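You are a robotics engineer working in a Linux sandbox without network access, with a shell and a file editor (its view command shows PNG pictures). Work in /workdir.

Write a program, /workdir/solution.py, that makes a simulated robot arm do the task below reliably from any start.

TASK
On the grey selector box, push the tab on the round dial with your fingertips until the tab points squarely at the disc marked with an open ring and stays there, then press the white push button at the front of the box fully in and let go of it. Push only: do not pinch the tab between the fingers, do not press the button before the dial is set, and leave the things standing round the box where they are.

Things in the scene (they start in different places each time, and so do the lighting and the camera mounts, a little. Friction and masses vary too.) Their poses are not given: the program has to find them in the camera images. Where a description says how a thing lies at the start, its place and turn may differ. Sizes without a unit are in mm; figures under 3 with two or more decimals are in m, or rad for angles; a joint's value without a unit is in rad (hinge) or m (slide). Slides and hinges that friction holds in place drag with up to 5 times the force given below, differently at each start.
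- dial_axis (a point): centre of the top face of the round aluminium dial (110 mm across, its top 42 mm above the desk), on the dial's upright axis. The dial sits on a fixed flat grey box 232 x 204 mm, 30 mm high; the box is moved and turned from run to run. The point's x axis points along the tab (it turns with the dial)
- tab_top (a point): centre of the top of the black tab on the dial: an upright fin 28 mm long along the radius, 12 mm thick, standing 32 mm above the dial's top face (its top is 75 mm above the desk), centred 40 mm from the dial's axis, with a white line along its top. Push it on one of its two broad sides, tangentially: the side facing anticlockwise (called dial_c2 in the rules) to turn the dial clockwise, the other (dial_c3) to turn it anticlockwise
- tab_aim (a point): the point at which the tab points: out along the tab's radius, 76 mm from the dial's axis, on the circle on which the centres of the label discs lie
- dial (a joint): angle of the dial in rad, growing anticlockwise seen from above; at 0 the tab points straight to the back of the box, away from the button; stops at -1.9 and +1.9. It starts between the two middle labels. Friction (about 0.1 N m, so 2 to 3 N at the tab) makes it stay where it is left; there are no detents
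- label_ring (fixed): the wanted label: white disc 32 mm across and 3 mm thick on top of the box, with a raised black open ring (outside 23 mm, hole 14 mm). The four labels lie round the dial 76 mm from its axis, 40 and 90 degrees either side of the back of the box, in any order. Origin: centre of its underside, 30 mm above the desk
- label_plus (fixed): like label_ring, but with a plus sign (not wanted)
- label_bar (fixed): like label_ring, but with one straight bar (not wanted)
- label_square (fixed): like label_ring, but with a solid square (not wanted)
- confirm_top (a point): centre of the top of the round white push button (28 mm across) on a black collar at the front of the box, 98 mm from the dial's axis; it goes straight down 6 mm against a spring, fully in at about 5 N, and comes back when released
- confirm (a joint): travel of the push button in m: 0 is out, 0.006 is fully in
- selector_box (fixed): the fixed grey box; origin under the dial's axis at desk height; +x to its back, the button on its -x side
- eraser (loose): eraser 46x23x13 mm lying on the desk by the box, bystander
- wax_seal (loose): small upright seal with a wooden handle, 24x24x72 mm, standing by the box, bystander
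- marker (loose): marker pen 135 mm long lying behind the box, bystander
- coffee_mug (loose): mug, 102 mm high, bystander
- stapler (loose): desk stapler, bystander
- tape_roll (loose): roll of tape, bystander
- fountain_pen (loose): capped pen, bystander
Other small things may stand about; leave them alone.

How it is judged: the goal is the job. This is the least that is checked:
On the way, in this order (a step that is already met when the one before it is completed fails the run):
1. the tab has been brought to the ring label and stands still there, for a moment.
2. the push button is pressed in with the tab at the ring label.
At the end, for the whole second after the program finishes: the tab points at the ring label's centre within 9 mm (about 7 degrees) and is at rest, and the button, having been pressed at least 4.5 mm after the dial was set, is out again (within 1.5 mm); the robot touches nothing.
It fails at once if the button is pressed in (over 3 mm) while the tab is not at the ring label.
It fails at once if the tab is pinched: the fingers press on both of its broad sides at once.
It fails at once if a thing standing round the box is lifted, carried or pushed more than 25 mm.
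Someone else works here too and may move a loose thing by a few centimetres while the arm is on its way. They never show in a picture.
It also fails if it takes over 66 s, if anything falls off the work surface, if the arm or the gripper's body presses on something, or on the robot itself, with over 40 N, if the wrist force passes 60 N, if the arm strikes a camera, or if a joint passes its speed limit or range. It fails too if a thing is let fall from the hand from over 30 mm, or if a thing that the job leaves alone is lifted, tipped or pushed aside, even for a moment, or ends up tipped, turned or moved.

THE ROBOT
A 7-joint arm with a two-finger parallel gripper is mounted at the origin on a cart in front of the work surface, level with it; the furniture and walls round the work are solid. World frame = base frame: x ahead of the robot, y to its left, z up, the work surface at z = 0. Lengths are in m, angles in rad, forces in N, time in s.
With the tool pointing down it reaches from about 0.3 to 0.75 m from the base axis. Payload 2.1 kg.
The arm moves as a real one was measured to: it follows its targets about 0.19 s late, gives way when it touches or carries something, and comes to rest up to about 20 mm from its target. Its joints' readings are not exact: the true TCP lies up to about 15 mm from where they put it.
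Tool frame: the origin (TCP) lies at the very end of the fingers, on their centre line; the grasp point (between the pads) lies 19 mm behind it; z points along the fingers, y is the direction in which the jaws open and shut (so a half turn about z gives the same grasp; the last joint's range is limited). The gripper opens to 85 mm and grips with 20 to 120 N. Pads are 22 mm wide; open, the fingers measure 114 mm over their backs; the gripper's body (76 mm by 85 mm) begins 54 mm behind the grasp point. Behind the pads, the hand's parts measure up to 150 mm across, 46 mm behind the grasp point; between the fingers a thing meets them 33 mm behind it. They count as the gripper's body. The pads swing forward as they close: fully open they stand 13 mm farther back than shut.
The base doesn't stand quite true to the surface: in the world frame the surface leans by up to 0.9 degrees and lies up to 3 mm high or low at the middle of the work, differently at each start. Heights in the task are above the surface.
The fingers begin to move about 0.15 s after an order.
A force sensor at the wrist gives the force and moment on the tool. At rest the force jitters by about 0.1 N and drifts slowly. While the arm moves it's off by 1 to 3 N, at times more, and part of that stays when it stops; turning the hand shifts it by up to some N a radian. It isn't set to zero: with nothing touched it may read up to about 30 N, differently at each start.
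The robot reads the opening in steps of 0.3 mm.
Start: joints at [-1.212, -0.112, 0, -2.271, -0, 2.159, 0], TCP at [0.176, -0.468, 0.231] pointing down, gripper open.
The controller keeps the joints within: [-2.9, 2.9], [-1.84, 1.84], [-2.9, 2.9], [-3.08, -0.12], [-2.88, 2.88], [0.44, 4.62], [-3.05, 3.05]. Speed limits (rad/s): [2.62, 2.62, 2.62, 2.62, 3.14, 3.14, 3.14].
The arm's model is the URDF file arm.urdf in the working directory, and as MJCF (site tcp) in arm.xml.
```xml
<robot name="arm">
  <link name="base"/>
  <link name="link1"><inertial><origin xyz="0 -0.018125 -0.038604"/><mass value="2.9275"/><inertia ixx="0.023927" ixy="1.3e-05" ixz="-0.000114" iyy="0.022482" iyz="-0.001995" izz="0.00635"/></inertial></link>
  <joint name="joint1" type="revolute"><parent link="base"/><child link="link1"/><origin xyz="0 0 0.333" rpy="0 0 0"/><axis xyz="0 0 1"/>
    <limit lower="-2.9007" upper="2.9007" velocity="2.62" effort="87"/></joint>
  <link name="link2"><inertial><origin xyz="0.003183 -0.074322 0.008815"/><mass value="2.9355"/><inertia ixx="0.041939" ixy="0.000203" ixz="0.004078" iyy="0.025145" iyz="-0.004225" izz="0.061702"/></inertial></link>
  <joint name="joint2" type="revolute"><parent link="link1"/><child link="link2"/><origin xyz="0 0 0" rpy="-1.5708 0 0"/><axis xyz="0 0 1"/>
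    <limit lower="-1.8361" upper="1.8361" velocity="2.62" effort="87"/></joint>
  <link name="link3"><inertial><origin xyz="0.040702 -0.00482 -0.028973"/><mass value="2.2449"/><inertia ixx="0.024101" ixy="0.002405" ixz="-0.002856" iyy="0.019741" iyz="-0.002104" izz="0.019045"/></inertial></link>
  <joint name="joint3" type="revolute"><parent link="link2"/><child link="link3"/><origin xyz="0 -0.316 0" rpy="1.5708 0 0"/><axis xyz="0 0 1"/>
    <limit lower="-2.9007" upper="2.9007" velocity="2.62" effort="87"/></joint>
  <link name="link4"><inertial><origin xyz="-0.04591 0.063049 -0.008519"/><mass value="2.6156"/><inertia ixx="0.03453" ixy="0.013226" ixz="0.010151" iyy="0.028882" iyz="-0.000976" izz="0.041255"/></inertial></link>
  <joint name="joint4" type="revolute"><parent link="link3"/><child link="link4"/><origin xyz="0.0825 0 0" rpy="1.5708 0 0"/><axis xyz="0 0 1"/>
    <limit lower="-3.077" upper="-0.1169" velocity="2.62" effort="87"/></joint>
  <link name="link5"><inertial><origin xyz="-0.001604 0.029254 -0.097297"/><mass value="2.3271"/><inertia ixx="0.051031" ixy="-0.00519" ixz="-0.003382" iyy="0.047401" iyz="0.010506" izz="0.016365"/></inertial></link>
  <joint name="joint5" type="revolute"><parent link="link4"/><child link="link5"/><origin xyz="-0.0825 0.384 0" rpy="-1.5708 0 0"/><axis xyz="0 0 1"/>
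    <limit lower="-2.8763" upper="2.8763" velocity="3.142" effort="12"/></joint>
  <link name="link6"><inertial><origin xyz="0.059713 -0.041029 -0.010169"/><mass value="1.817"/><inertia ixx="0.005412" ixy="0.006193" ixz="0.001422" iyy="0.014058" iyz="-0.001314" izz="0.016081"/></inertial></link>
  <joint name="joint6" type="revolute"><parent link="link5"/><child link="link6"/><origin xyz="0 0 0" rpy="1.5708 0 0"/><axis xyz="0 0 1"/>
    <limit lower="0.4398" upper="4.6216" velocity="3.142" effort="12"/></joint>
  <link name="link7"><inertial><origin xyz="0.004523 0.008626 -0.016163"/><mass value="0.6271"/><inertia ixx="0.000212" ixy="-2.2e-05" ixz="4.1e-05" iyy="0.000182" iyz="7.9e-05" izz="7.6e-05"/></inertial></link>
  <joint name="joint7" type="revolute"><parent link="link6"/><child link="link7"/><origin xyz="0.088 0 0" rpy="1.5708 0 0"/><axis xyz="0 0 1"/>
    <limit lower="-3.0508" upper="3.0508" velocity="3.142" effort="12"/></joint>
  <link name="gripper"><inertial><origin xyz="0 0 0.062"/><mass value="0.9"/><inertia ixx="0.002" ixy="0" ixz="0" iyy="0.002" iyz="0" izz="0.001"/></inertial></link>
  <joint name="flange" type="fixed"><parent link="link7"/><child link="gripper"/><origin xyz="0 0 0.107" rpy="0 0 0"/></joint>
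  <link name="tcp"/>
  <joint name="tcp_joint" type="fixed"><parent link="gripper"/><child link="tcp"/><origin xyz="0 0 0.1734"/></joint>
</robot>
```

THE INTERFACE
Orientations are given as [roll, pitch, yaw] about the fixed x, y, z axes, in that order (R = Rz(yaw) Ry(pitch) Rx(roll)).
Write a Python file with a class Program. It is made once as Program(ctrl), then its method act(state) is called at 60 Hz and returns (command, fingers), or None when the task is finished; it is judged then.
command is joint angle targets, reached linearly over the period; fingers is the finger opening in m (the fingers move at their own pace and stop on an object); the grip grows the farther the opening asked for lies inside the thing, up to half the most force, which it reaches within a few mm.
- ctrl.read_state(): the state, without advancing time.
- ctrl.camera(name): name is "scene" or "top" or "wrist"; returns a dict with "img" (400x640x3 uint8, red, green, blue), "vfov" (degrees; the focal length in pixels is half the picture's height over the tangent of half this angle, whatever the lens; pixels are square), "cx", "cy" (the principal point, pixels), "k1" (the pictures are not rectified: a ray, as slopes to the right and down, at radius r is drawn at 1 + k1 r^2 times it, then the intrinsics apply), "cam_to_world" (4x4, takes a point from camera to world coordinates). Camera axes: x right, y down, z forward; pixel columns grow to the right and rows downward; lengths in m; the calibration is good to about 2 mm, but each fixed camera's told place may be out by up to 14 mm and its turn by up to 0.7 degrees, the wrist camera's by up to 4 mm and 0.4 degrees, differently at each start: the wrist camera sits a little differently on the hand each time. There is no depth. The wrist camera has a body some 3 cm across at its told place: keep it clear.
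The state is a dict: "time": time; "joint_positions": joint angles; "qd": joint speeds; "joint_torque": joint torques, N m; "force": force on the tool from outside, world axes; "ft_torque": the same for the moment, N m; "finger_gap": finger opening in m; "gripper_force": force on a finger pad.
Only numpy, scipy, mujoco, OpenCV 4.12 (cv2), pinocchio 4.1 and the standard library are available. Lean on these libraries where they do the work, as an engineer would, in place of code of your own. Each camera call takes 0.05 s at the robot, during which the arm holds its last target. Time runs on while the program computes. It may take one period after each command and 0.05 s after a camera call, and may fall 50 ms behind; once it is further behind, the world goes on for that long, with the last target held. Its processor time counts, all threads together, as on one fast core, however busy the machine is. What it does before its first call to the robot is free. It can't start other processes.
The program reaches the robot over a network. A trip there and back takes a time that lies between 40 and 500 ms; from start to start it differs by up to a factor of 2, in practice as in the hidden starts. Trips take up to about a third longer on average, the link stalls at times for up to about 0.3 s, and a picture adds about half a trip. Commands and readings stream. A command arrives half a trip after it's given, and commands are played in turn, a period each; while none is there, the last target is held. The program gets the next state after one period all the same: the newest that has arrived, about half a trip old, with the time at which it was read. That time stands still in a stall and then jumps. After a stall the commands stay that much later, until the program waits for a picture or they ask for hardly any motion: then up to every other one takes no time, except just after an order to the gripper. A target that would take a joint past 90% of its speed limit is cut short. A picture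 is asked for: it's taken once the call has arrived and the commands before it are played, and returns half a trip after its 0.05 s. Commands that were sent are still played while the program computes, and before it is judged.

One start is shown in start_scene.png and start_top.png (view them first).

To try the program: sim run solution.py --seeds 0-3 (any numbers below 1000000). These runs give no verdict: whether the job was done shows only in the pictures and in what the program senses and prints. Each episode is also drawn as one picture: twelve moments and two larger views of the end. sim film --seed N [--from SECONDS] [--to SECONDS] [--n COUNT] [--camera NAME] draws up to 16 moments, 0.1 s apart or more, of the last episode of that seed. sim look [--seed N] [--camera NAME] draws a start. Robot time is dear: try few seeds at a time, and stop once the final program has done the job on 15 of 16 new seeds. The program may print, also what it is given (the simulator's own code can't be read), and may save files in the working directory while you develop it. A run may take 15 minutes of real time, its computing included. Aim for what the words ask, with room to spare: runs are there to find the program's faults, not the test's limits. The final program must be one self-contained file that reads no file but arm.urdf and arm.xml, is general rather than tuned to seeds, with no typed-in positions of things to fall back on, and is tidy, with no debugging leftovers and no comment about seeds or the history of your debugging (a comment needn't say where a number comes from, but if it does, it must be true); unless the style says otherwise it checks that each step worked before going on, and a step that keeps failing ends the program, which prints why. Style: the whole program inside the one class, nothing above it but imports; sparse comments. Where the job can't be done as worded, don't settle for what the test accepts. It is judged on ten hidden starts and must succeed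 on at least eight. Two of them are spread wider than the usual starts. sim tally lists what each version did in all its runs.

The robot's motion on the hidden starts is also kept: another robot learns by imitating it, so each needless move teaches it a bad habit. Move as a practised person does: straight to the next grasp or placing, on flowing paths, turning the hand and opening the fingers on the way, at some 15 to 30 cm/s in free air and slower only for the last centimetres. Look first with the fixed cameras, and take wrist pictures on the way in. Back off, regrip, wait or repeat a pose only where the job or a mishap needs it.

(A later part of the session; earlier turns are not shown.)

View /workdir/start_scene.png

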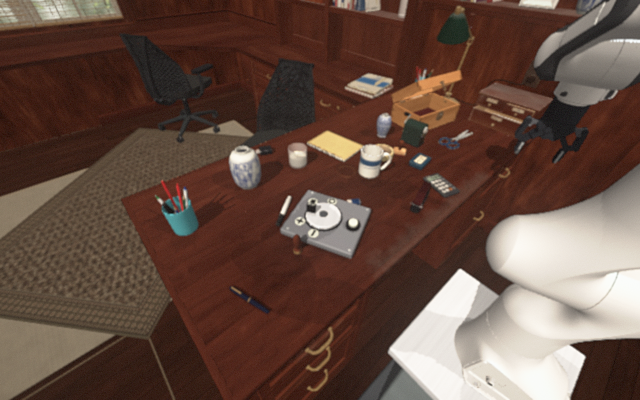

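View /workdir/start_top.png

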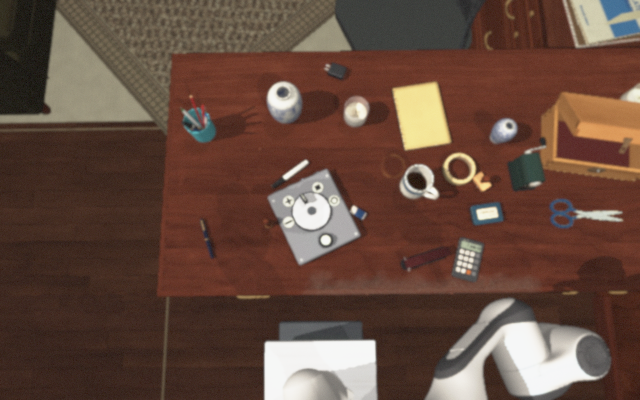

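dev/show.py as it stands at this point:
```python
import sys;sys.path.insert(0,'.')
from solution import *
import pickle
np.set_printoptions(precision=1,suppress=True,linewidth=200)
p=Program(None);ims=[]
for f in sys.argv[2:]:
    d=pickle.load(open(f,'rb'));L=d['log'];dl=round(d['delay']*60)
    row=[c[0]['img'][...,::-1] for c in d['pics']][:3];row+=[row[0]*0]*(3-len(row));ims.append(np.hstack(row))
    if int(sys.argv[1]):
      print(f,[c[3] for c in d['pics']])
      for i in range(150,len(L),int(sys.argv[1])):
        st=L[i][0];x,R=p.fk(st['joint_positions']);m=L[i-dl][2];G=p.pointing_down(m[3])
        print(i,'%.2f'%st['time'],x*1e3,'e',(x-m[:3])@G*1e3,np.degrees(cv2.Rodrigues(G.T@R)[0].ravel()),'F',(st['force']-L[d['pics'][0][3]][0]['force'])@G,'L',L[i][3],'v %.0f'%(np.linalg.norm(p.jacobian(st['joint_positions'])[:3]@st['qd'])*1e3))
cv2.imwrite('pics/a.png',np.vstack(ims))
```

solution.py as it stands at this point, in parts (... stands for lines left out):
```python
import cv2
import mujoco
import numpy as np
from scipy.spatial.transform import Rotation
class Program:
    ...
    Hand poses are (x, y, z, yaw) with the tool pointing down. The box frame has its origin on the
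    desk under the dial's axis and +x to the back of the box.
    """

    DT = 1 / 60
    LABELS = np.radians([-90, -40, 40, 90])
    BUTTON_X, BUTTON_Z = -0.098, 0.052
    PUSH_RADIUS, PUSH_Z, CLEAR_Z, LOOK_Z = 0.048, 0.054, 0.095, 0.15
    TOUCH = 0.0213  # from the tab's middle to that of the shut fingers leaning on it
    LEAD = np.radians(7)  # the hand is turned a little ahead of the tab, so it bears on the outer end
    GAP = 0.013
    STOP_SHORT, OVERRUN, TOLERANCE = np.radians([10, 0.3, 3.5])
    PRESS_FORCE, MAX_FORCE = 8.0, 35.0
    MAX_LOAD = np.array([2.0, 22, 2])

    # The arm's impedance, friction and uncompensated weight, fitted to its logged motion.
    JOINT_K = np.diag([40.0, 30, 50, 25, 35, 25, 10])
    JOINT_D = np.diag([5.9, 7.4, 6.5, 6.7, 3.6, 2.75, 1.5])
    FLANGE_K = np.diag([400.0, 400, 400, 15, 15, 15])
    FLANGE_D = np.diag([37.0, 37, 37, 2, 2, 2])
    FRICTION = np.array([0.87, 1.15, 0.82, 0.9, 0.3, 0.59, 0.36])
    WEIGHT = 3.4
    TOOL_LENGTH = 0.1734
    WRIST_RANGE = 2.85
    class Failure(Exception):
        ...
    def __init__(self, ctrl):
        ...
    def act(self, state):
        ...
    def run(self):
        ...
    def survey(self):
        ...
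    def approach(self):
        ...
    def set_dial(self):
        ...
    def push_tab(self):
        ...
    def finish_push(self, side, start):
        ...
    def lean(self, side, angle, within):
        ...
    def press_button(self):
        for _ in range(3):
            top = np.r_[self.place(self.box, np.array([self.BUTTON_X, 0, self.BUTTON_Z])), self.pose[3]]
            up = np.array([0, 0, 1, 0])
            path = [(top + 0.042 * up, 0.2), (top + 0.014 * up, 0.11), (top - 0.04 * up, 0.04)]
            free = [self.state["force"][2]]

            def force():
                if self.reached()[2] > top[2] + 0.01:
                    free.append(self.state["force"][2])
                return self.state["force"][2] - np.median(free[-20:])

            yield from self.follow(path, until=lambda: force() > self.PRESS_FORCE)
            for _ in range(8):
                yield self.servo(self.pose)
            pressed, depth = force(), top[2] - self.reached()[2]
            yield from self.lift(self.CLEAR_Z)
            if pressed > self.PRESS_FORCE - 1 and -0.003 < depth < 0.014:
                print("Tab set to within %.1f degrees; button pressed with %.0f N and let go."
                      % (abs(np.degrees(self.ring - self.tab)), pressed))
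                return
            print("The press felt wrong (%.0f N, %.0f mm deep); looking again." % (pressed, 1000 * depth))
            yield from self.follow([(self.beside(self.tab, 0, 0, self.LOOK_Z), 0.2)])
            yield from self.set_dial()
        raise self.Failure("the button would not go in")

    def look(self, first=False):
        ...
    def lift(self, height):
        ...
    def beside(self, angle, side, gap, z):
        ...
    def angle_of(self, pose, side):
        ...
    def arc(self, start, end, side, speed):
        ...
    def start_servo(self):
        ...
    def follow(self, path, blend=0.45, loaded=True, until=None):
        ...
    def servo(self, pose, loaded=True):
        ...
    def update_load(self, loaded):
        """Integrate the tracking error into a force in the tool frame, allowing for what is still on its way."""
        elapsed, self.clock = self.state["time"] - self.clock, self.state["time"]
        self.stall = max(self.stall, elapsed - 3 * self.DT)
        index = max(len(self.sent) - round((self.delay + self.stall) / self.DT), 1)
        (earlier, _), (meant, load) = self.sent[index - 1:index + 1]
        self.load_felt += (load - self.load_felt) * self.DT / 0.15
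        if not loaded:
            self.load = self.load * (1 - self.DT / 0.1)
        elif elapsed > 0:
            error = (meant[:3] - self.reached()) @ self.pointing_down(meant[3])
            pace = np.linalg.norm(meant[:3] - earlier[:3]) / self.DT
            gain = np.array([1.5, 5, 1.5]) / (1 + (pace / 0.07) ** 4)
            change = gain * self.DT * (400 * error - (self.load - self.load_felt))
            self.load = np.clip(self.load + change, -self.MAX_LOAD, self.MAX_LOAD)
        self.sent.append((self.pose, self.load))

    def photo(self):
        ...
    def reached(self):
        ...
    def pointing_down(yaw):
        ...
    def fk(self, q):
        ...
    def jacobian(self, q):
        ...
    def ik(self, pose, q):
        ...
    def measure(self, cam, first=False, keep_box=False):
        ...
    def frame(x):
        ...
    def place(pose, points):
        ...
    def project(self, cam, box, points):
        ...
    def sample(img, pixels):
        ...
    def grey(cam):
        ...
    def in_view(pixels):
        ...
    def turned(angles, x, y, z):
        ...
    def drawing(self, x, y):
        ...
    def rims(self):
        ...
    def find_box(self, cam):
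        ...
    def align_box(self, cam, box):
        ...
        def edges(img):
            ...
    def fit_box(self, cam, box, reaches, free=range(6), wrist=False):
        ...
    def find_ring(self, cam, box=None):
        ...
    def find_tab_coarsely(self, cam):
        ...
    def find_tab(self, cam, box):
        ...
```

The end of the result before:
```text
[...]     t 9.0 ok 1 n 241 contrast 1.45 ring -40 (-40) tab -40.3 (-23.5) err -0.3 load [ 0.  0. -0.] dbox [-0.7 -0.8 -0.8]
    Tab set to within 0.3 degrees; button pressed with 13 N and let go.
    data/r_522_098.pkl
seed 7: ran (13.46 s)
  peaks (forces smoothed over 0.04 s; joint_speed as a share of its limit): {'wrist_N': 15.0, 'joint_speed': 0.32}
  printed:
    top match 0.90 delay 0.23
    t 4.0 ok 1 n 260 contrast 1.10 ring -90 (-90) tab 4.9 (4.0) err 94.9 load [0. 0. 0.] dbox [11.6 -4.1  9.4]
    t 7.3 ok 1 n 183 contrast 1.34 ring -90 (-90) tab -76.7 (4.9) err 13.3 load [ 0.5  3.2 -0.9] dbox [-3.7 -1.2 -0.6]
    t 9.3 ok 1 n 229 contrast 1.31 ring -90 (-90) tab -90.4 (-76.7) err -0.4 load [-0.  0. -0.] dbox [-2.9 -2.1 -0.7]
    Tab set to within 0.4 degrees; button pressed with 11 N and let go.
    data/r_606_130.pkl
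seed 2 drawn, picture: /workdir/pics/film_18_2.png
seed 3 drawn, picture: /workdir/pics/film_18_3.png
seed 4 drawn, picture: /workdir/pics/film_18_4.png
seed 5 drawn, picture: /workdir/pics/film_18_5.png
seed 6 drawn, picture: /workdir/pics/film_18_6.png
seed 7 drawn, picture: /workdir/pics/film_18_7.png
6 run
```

```bash
cd /workdir; python3 dev/show.py 8 data/r_570_-13.pkl; python3 dev/show.py 0 data/r_*.pkl; cat > dev/t8.py <<'E'
import sys;sys.path.insert(0,'.')
from solution import *
import pickle,glob
np.set_printoptions(precision=1,suppress=True,linewidth=200)
p=Program(None)
H=np.array([[.0004,.9532,.3024,-.076],[-1,.0003,.0004,.0219],[.0003,-.3024,.9532,-.1427],[0,0,0,1]])
for f in sorted(glob.glob('data/r_*')):
    d=pickle.load(open(f,'rb'));cam,b0,b,_=d['pics'][1];t,_=p.find_tab(cam,b)
    T=np.linalg.inv(b@p.frame([0,0,0,0,0,t]))@cam['cam_to_world']@np.linalg.inv(H)
    L=d['log'];z=np.array([p.fk(l[0]['joint_positions'])[0] for l in L]);k=d['pics'][2][3];i=k+z[k:,2].argmin();bc=d['pics'][2][2]
    print(f,'tip in tab frame',T[:3,3]*1e3,'yaw %.1f'%np.degrees(np.arctan2(T[1,0],T[0,0])),'press',((z[i]-bc[:3,3])@bc[:3,:3]-[-.098,0,0])*1e3,'tilt',np.degrees(Rotation.from_matrix(b[:3,:3]).as_rotvec()[:2]))
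E
python3 dev/t8.py
```

View /workdir/pics/a.png

```text
data/r_570_-13.pkl [180, 343, 444]
150 2.77 [567.2 -72.2 200.8] e [ 1.2 -0.1 -1.1] [-0.  -0.   0.3] F [-1.1  1.6 -2.2] L [0. 0. 0.] v 268
158 2.90 [589.3 -49.7 193.2] e [ 1.1 -0.8 -2. ] [-0.  -0.1  0.2] F [-1.  -0.1 -2.5] L [0. 0. 0.] v 216
166 3.03 [605.  -33.  178.7] e [ 0.4 -0.1 -1.7] [-0.1 -0.2  0.2] F [-1.1  1.  -0. ] L [0. 0. 0.] v 200
174 3.17 [618.  -20.1 161.9] e [0.5 0.  0.2] [-0.1 -0.1  0.2] F [ 0.2  0.8 -1.1] L [0. 0. 0.] v 164
182 3.68 [628.7  -8.9 149.4] e [ 0.7 -4.5  3.6] [-0.1 -0.1  0.2] F [-0.5  1.  -0.7] L [-0.   0.1 -0. ] v 1
190 3.82 [628.7  -8.9 149.4] e [ 0.4 -1.2  0.8] [-0.1 -0.1  0.2] F [-0.6  0.9 -0.8] L [-0.   0.2 -0.1] v 1
198 3.95 [628.7  -8.9 149.4] e [ 0.4 -1.   0.6] [-0.1 -0.1  0.2] F [-0.7  1.  -0.8] L [-0.1  0.3 -0.1] v 1
206 4.08 [628.8  -8.9 148.8] e [-0.4 -0.8 -0.3] [-0.1 -0.1  0.1] F [-1.   1.6 -1. ] L [-0.1  0.4 -0.1] v 19
214 4.22 [632.2  -9.8 141.8] e [-2.  -0.6 -2.6] [-0.1 -0.1  0.1] F [-0.7  1.  -1.8] L [-0.   0.4 -0. ] v 109
222 4.35 [641.  -14.  124.3] e [-1.3 -0.  -2.1] [-0.1 -0.1  0.1] F [-0.9  1.6 -0. ] L [-0.   0.4 -0. ] v 178
230 4.48 [648.9 -18.2 104.7] e [0.7 0.5 0.9] [-0.1 -0.1  0.3] F [-0.4  1.2  0.9] L [-0.   0.4 -0. ] v 135
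238 4.62 [650.9 -19.4  90.9] e [0.9 0.8 1.4] [-0.1 -0.2  0.3] F [-0.8  1.1  0. ] L [-0.   0.3 -0.1] v 79
246 4.75 [651.4 -19.5  81.3] e [ 1.   0.4 -0.9] [-0.1 -0.1  0.3] F [ 0.1  1.4 -1.5] L [-0.   0.3 -0.1] v 76
254 4.88 [650.8 -19.5  70.2] e [ 0.1  0.6 -1.3] [-0.1 -0.1  0.3] F [-0.8  0.7 -1. ] L [-0.   0.3 -0. ] v 85
262 5.02 [648.8 -20.9  61.2] e [-1.   0.2  0.5] [-0.1 -0.1  0.3] F [-0.8  0.7  0.3] L [-0.   0.2 -0. ] v 53
270 5.15 [645.9 -25.9  58.5] e [-0.9  0.2  1.8] [-0.1 -0.2  0.1] F [-1.6  0.3 -0.2] L [ 0.1  0.3 -0.1] v 54
278 5.28 [643.6 -31.6  58.8] e [-0.8 -0.2  1.5] [-0.  -0.1 -0.6] F [-1.8 -4.1  2.3] L [ 0.1  0.2 -0.2] v 11
286 5.42 [645.2 -32.4  58.9] e [-2.7 -6.5  1.5] [ 0.3  0.2 -0.5] F [-2.4 -4.3  2.4] L [ 0.2  0.9 -0.3] v 14
294 5.55 [646.5 -34.1  58.9] e [ -5.1 -11.7   1.5] [ 0.7  0.4 -0.3] F [-3.  -5.4  2.4] L [ 0.4  2.3 -0.3] v 25
302 5.68 [645.8 -39.   59. ] e [ -6.2 -13.7   1.5] [ 1.   0.4 -0.3] F [-3.  -5.8  1.5] L [ 0.7  3.7 -0.4] v 51
310 5.82 [642.7 -46.4  59. ] e [ -5.6 -12.8   1.5] [ 1.1  0.3 -0.1] F [-2.4 -4.2  1.2] L [ 1.   4.7 -0.5] v 67
318 5.95 [637.9 -53.3  58.9] e [-3.7 -9.7  1.6] [0.9 0.2 0.3] F [-3.1 -3.3  1.9] L [ 1.2  5.4 -0.5] v 53
326 6.08 [634.7 -56.4  58.8] e [-2.2 -6.8  1.7] [0.8 0.1 0.4] F [-3.2 -3.5  0.9] L [ 1.3  5.7 -0.6] v 19
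334 6.22 [633.2 -57.5  58.8] e [-1.5 -5.2  1.8] [0.7 0.1 0.5] F [-3.1 -4.1  0.6] L [ 1.3  6.  -0.7] v 12
342 6.35 [632.  -58.3  58.8] e [-0.9 -3.8  1.8] [0.6 0.1 0.6] F [-2.5 -3.1  0.5] L [ 1.3  6.3 -0.8] v 10
350 6.87 [629.9 -59.7  58.7] e [-0.1 -1.4  1.8] [0.5 0.  0.7] F [-2.4 -3.9  0.6] L [ 1.3  6.5 -0.9] v 1
358 7.00 [629.8 -59.7  58.7] e [-0.1 -1.4  1.8] [0.5 0.  0.7] F [-2.3 -3.9  0.6] L [ 1.4  6.7 -1. ] v 0
366 7.13 [629.6 -59.8  58.7] e [-0.1 -1.4  1.8] [0.5 0.  0.4] F [-2.4 -4.4  0.6] L [ 1.4  6.7 -1.1] v 8
374 7.27 [627.2 -61.9  58.7] e [ 0.  -0.9  1.8] [ 0.3 -0.   0.2] F [-3.  -4.2  0.4] L [ 1.4  6.8 -1.2] v 36
382 7.40 [623.3 -64.7  58.6] e [0.6 0.4 1.9] [ 0.1 -0.1  0.4] F [-2.3 -3.5  1.3] L [ 1.3  6.7 -1.3] v 34
390 7.53 [619.9 -66.9  58.6] e [1.  1.4 1.9] [-0.1 -0.1  0.5] F [-2.4 -3.7  1.2] L [ 1.3  6.5 -1.4] v 25
398 7.67 [617.9 -67.9  58.5] e [1.2 1.9 2. ] [-0.2 -0.1  0.4] F [-2.5 -3.5  1.6] L [ 0.8  4.4 -1. ] v 11
406 7.80 [616.8 -68.6  58.5] e [1.3 2.  2. ] [-0.3 -0.1  0.3] F [-2.1 -3.8  2.1] L [ 0.2  1.  -0.2] v 7
414 7.93 [616.6 -68.6  58.5] e [1.3 2.  2. ] [-0.3 -0.1  0.3] F [-2.4 -3.3  1.8] L [ 0.   0.2 -0.1] v 0
422 8.07 [617.1 -68.7  58.8] e [1.4 2.2 2. ] [-0.2 -0.1  0.3] F [-2.4  2.   1.2] L [ 0.   0.1 -0. ] v 8
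430 8.20 [620.2 -68.5  61.5] e [1.6 3.  0.9] [-0.2 -0.1  0.3] F [-1.5  3.5 -0.3] L [ 0.  0. -0.] v 57
438 8.33 [625.7 -66.5  69.2] e [0.1 0.7 1.6] [-0.2 -0.1  0.2] F [-3.1  3.2  0.7] L [ 0.  0. -0.] v 98
446 8.84 [627.7 -63.7 104.9] e [ -2.2  -0.4 -16.4] [-0.1 -0.1  0.1] F [-1.6  3.7 -0.6] L [0.  0.  0.1] v 1
454 8.97 [627.7 -63.8 104.9] e [-1.9 -0.  -4.4] [-0.1 -0.1  0.1] F [-1.7  3.6 -0.9] L [ 0.2 -0.   0.3] v 1
462 9.11 [627.8 -63.7 104.9] e [-1.9 -0.  -3.2] [-0.1 -0.1  0.1] F [-1.7  3.5 -0.9] L [ 0.3 -0.   0.5] v 1
470 9.24 [626.6 -63.1 104.2] e [-1.  -0.4 -2.6] [-0.2 -0.1  0.1] F [-0.9  2.3 -1.1] L [0.3 0.  0.6] v 38
478 9.38 [617.9 -56.2 100.9] e [ 1.3 -1.3  0.1] [-0.3 -0.1  0.2] F [-1.2  2.1 -1.2] L [0.3 0.1 0.6] v 150
486 9.51 [598.6 -38.1  97.9] e [0.3 0.3 2.2] [-0.3 -0.1  0.2] F [-1.2  3.1 -0.7] L [0.3 0.1 0.6] v 229
494 9.64 [577.8 -17.3  97. ] e [-2.   2.1  2.1] [-0.3 -0.1  0.1] F [-2.7  2.5 -1.9] L [0.3 0.1 0.6] v 209
502 9.78 [558.5   1.1  96.8] e [-1.9  2.2  1.3] [-0.2 -0.1  0.1] F [-1.8  3.5 -2.1] L [0.3 0.1 0.6] v 194
510 9.91 [539.4  18.6  96. ] e [-0.9  2.1  1. ] [-0.2 -0.   0.2] F [-1.8  4.7 -1.4] L [0.3 0.1 0.6] v 194
518 10.04 [522.   35.2  94.1] e [-1.6  3.2 -0.1] [-0.2 -0.   0.2] F [-2.2  6.  -0.3] L [0.3 0.  0.6] v 152
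526 10.18 [513.7  43.3  86.5] e [-2.8  4.3 -2. ] [-0.1 -0.   0.2] F [-2.9  4.7 -1.9] L [ 0.4 -0.1  0.6] v 89
534 10.31 [514.   42.3  72.4] e [-1.1  3.3 -0.4] [-0.1 -0.   0.3] F [-1.6  3.2 -0.2] L [ 0.4 -0.3  0.7] v 114
542 10.44 [513.7  41.6  60.7] e [-0.5  3.6  2.9] [-0.2  0.   0.4] F [-2.6  3.7 -0.2] L [ 0.4 -0.7  0.6] v 58
550 10.57 [513.8  41.7  57. ] e [-0.5  3.5  1. ] [-0.2  0.   0.3] F [-2.4  5.2 -3.9] L [ 0.4 -1.   0.4] v 8
558 10.71 [513.8  41.7  55.7] e [-0.5  3.5 -3. ] [-0.2  0.   0.3] F [-2.2  6.  -5. ] L [ 0.5 -1.3  0.6] v 15
566 10.84 [514.   41.7  54.2] e [-0.5  3.3 -6.9] [-0.2  0.   0.4] F [ -1.3  10.7 -12.3] L [ 0.5 -1.6  0.9] v 2
574 10.97 [513.9  41.7  54.2] e [ -0.5   3.4 -12.2] [-0.2  0.   0.3] F [ -2.   10.1 -13.6] L [ 0.2 -0.8  0.6] v 1
582 11.11 [514.   41.7  54.2] e [ -0.5   3.3 -16.2] [-0.2  0.   0.3] F [ -1.5  11.3 -15.2] L [ 0.1 -0.2  0.1] v 4
590 11.24 [514.   41.7  54.2] e [ -0.5   3.3 -16.2] [-0.2  0.   0.4] F [ -1.7  11.6 -14.1] L [ 0. -0.  0.] v 1
598 11.38 [513.9  41.7  55.3] e [ -0.5   3.4 -11.2] [-0.2  0.   0.3] F [-2.5  7.1 -4.1] L [ 0. -0.  0.] v 30
606 11.51 [513.8  41.7  66.8] e [-0.5  3.5 -3.5] [-0.2  0.   0.3] F [-2.9  2.6  0.4] L [ 0. -0.  0.] v 128
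data/r_522_098.pkl tip in tab frame [51.4 18.6 53.6] yaw -14.4 press [-3.8  0.4 46.2] tilt [-0.5 -0.9]
data/r_562_178.pkl tip in tab frame [ 50.6 -21.2  54.3] yaw 12.0 press [-4.2 -1.7 50.4] tilt [ 0.7 -1.4]
data/r_570_-13.pkl tip in tab frame [51.  20.  53.6] yaw -13.2 press [-2.9 -1.8 52.4] tilt [-0.8 -1.1]
data/r_606_130.pkl tip in tab frame [50.4 20.6 53.1] yaw -10.9 press [-3.4  1.3 48.1] tilt [-0.1 -1.8]
data/r_618_-05.pkl tip in tab frame [49.9 19.6 54.1] yaw -14.6 press [-3.9 -0.8 50.7] tilt [ 0.1 -1.7]
data/r_626_-09.pkl tip in tab frame [ 52.5 -20.2  53.4] yaw 17.0 press [-3.6  0.4 47.1] tilt [-1.  -2.3]
```

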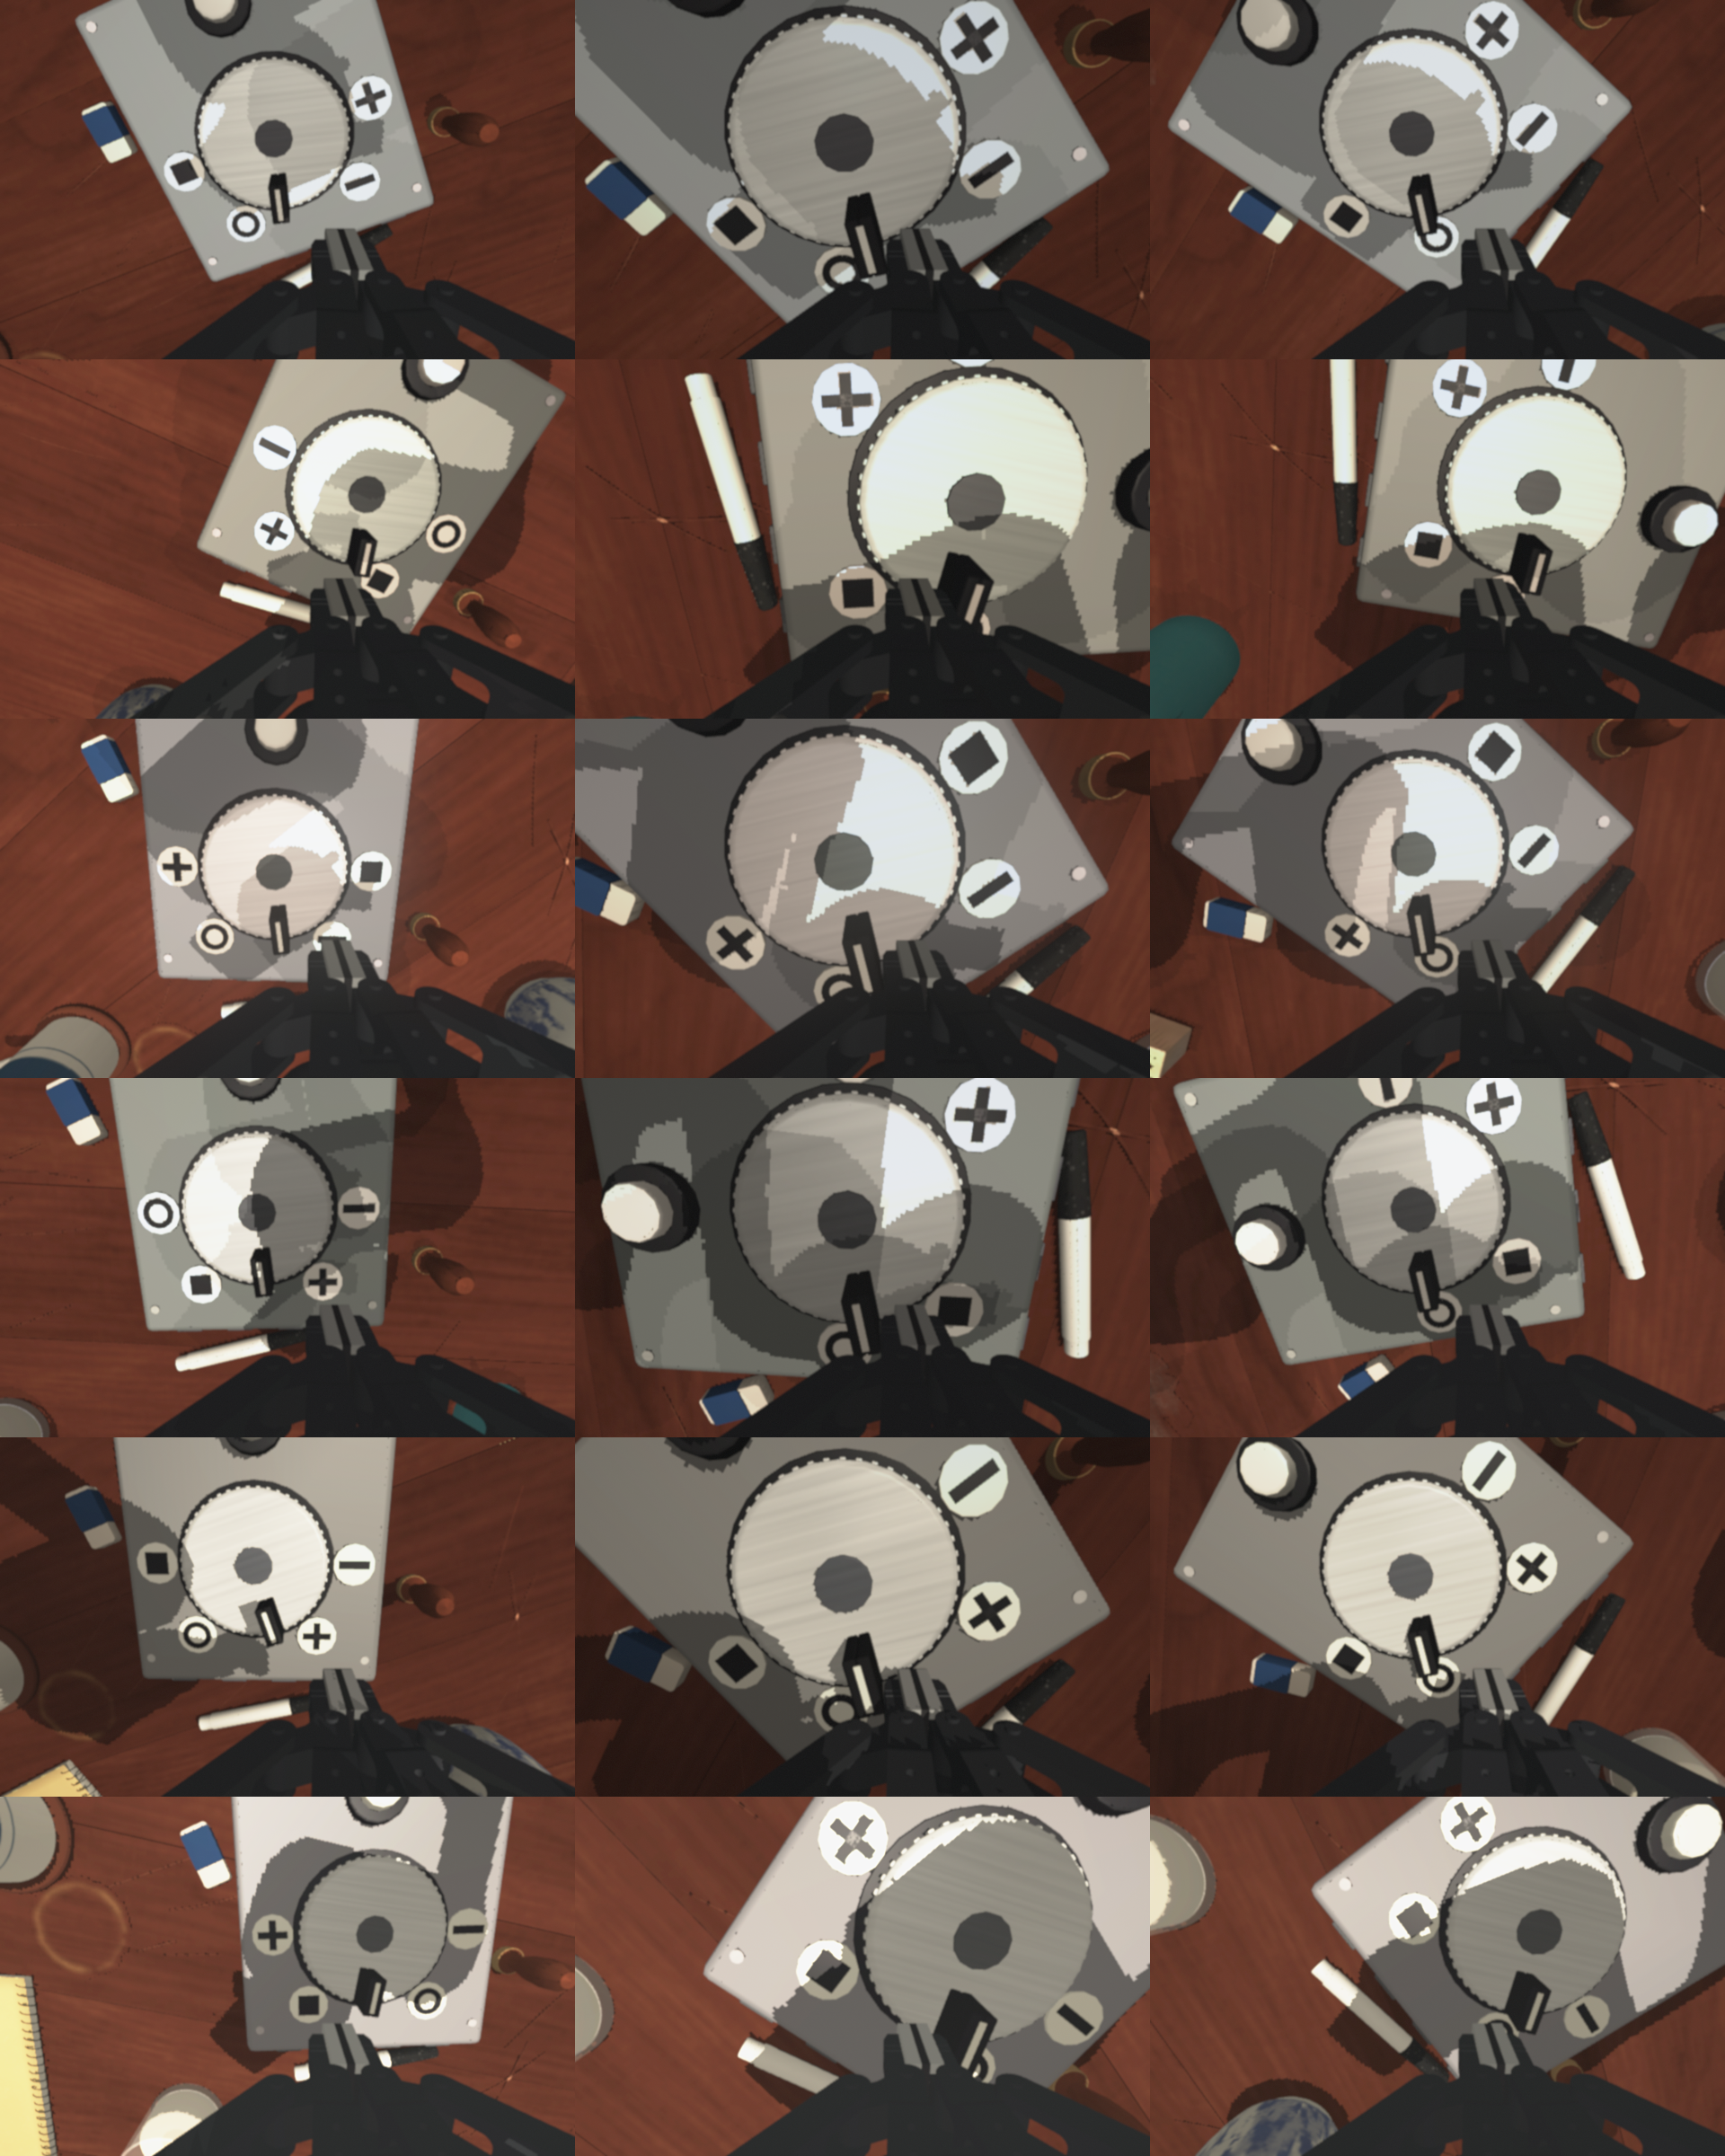

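```bash
cd /workdir; cat > dev/t9.py <<'E'
import sys;sys.path.insert(0,'.')
from solution import *
import pickle,glob
np.set_printoptions(precision=1,suppress=True,linewidth=250)
p=Program(None)
A=[];y=[]
for f in sorted(glob.glob('data/r_*')):
    d=pickle.load(open(f,'rb'));L=d['log'];k=d['pics'][2][3]
    z=np.array([p.fk(l[0]['joint_positions'])[0][2] for l in L[k:]])*1e3;F=np.array([l[0]['force'][2] for l in L[k:]]);i=np.argmax(z<z.min()+.3)
    print(f);print(' z',z[i-30:i+6:2]-z.min());print(' F',F[i-30:i+6:2]-np.median(F[i-55:i-30]))
    R=[]
    for c in (d['pics'][0],d['pics'][2]):
        x=-np.array(c[0]['cam_to_world'])[:2,0];x/=np.linalg.norm(x);R.append(np.array([[-x[1],x[0]],[x[0],x[1]]]))
    A.append(np.c_[-(R[1]-R[0]),np.eye(2)]);y.append((d['pics'][2][2]-d['pics'][0][2])[:2,3]*1e3)
print(R[0])
A=np.vstack(A);y=np.concatenate(y);x=np.linalg.lstsq(A,y,rcond=None)[0];print(x,A@x-y)
E
python3 dev/t9.py; sim film --seed 4 --from 10.2 --to 11.8 --n 12 --camera wrist
```

```text
data/r_522_098.pkl
 z [16.5 13.8 11.8 10.1  8.9  7.8  6.9  6.   5.2  4.4  3.7  3.   2.3  1.6  1.   0.2  0.   0.1]
 F [-0.7 -0.8 -0.7 -0.5 -0.6 -0.7 -0.5  1.3  1.5  2.6  2.9  3.4  3.6  3.9  4.8  7.  17.2 13.2]
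data/r_562_178.pkl
 z [19.2 15.6 12.5  9.9  7.8  6.2  5.1  4.3  3.9  3.4  3.1  2.6  2.2  1.6  1.   0.3  0.   0.2]
 F [-0.6 -1.1 -1.2 -1.3 -1.2  0.5  1.1  2.   2.3  2.7  3.1  3.3  3.7  3.8  4.8  7.1 15.1 11.2]
data/r_570_-13.pkl
 z [20.2 16.5 13.  10.1  7.6  5.7  4.4  3.6  3.1  2.8  2.5  2.2  1.9  1.3  0.7  0.1  0.1  0.1]
 F [-0.6 -2.1 -2.4 -2.  -1.7  0.6  1.3  1.6  2.1  2.6  3.   3.2  3.6  3.3  3.8 13.6 11.6 12.2]
data/r_606_130.pkl
 z [14.6 12.2 10.2  8.7  7.5  6.5  5.6  5.   4.4  3.8  3.3  2.7  2.2  1.5  0.9  0.2  0.   0.1]
 F [-0.7 -1.  -1.1 -0.7 -0.7  0.8  0.9  1.5  1.8  1.9  2.4  2.8  3.1  2.9  3.4  7.8 13.7 11.3]
data/r_618_-05.pkl
 z [16.7 13.5 10.7  8.5  6.8  5.6  4.7  4.1  3.7  3.4  3.   2.5  2.   1.5  0.8  0.1  0.1  0.1]
 F [-0.6 -0.9 -1.5 -1.1 -1.3  1.   1.3  1.8  2.1  2.9  3.4  3.7  3.6  3.7  4.  12.2 12.6 12.1]
data/r_626_-09.pkl
 z [13.7 11.6 10.   8.8  7.8  6.8  6.   5.2  4.5  3.9  3.3  2.7  2.1  1.5  0.8  0.2  0.   0.1]
 F [-0.7 -1.5 -1.9 -1.2 -1.1 -1.   0.8  1.2  1.7  2.1  2.6  3.   2.9  3.3  3.4  6.9 13.  11.3]
[[ 1.   0.2]
 [ 0.2 -1. ]]
[-2.3  0.6 -0.4 -0. ] [-0.1 -0.4 -0.9  1.4 -0.9 -0.8  0.4 -1.   0.6  2.4  0.9 -1.6]
picture: /workdir/pics/part_0_4.png
```

View /workdir/pics/part_0_4.png

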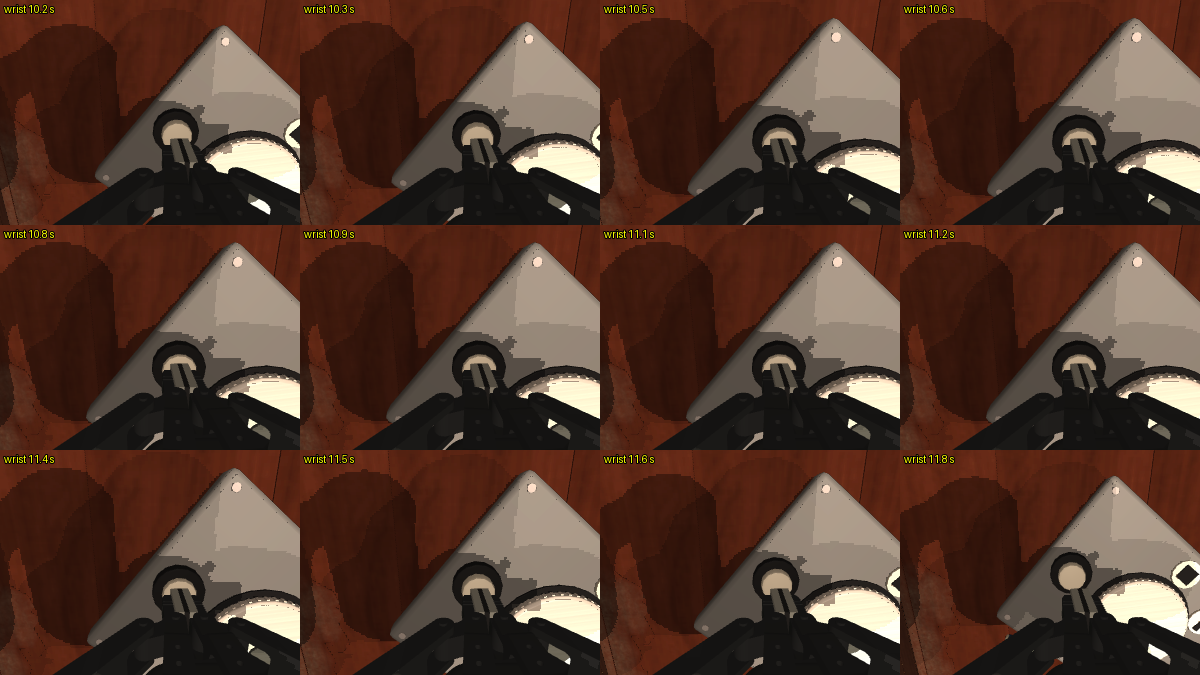

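```bash
cd /workdir; python3 - <<'E'
s=open('solution.py').read()
s=s.replace("= 0.048, 0.054,","= 0.045, 0.054,").replace("TOUCH = 0.0213","TOUCH = 0.0203").replace("np.radians(7)  #","np.radians(6)  #").replace("[10, 0.3, 3.5]","[9, 0.8, 3.5]").replace("-0.003 < depth < 0.014","-0.005 < depth < 0.012")
s=s.replace('''            error = (meant[:3] - self.reached()) @ self.pointing_down(meant[3])
            pace = np.linalg.norm(meant[:3] - earlier[:3]) / self.DT
''','''            tool = self.pointing_down(meant[3])
            error, pace = (meant[:3] - self.reached()) @ tool, (meant[:3] - earlier[:3]) @ tool / self.DT
''')
open('solution.py','w').write(s)
E
OMP_NUM_THREADS=1 python3 dev/off.py | grep -v '^Tab set' | tail -8
cat > dev/fault.py <<'E'

_Q=Program
class Program(_Q):
    n=0
    def push_tab(s):
        s.n+=1
        s.GAP=-0.02 if s.n==1 else _P.GAP
        s.OVERRUN=np.radians(-6) if s.n==2 else _P.OVERRUN
        yield from super().push_tab()
E
rm data/r_*; cat solution.py dev/wrap.py dev/fault.py > dev/flt.py; sim run dev/flt.py --seeds 5,6
```

```text
17 fr 0.25 half 5 T 12.7 err 0.2 press 7.3 peak 14.8 ['3.9s:28.6', '7.1s:10.4', '8.9s:0.2']
18 fr 0.13 half 6 T 12.1 err -0.3 press 7.0 peak 13.1 ['4.2s:-21.2', '6.8s:-9.0', '8.6s:-0.3']
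19 fr 0.12 half 7 T 13.7 err -3.3 press 7.1 peak 20.0 ['4.7s:82.4', '7.9s:11.3', '10.2s:-3.3']
20 fr 0.31 half 3 T 11.6 err -1.4 press 6.8 peak 12.9 ['3.9s:36.4', '6.6s:9.4', '8.2s:-1.4']
21 fr 0.14 half 8 T 13.7 err 0.8 press 7.6 peak 17.2 ['4.5s:-34.8', '7.6s:-11.3', '9.6s:0.8']
22 fr 0.36 half 8 T 13.4 err -3.1 press 7.2 peak 16.1 ['4.2s:88.4', '7.7s:10.5', '10.0s:-3.1']
23 fr 0.15 half 8 T 13.4 err 1.0 press 7.9 peak 19.4 ['4.4s:-33.8', '7.3s:-12.3', '9.3s:1.0']
[12.89, 1.44, 3.0] [14.2  3.3  3. ]
seed 5: ran (22.68 s)
  peaks (forces smoothed over 0.04 s; joint_speed as a share of its limit): {'wrist_N': 18.97, 'joint_speed': 0.33}
  printed:
    top match 0.88 delay 0.28
    t 4.0 ok 1 n 256 contrast 1.20 ring 90 (90) tab 17.9 (18.0) err -72.1 load [0. 0. 0.] dbox [13.1  1.5  4.7]
    The fingers came down on something; lifting off.
    t 6.3 ok 1 n 252 contrast 1.24 ring 90 (90) tab 18.2 (17.9) err -71.8 load [-0.  0.  0.] dbox [-0.7  0.5 -0.3]
    t 9.4 ok 1 n 164 contrast 1.38 ring 90 (90) tab 77.7 (18.2) err -12.3 load [ 2.  -9.3 -0. ] dbox [-3.3 -0.1  0.2]
    t 11.6 ok 1 n 206 contrast 1.39 ring 90 (90) tab 97.9 (77.7) err 7.9 load [ 0. -0. -0.] dbox [-1.5 -1.3  0.3]
    t 13.6 ok 1 n 196 contrast 1.33 ring 90 (90) tab 98.1 (97.9) err 8.1 load [0.6 1.  0.3] dbox [-1.3  0.3  1.3]
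    t 17.2 ok 1 n 193 contrast 1.35 ring 90 (90) tab 92.1 (98.1) err 2.1 load [ 1.9 10.1  0.9] dbox [-1.   0.6  1.3]
    t 18.7 ok 1 n 244 contrast 1.38 ring 90 (90) tab 90.1 (92.1) err 0.1 load [0. 0. 0.] dbox [-0.5 -0.   1.2]
    Tab set to within 0.1 degrees; button pressed with 12 N and let go.
    data/r_562_178.pkl
seed 6: ran (22.4 s, 0.05 s of it while the program computed)
  peaks (forces smoothed over 0.04 s; joint_speed as a share of its limit): {'wrist_N': 21.9, 'joint_speed': 0.3}
  printed:
    top match 0.91 delay 0.25
    t 3.7 ok 1 n 266 contrast 1.32 ring -40 (-40) tab -15.1 (-16.0) err 24.9 load [0. 0. 0.] dbox [15.2  2.1 10.6]
    The fingers came down on something; lifting off.
    t 6.0 ok 1 n 256 contrast 1.26 ring -40 (-40) tab -15.0 (-15.1) err 25.0 load [-0. -0. -0.] dbox [ 0.7 -0.7 -0.5]
    t 9.2 ok 1 n 213 contrast 1.49 ring -40 (-40) tab -26.1 (-15.0) err 13.9 load [ 1.8  7.9 -1. ] dbox [-2.5  1.  -0.3]
    t 11.3 ok 1 n 238 contrast 1.46 ring -40 (-40) tab -46.5 (-26.1) err -6.5 load [ 0.  0. -0.] dbox [-1.3 -0.3 -0.4]
    t 13.2 ok 1 n 185 contrast 1.46 ring -40 (-40) tab -46.7 (-46.5) err -6.7 load [ 0.4 -1.1  0.3] dbox [-0.3  0.5  0.4]
    t 16.6 ok 1 n 193 contrast 1.46 ring -40 (-40) tab -42.5 (-46.7) err -2.5 load [ 0.7 -8.9 -0.1] dbox [0.1 1.  0.4]
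    t 18.2 ok 1 n 234 contrast 1.32 ring -40 (-40) tab -40.0 (-42.5) err -0.0 load [ 0. -0. -0.] dbox [ 0.8 -0.3  0.4]
    Tab set to within 0.0 degrees; button pressed with 14 N and let go.
    data/r_522_098.pkl
seed 5 drawn, picture: /workdir/pics/film_20_5.png
seed 6 drawn, picture: /workdir/pics/film_20_6.png
2 run
```

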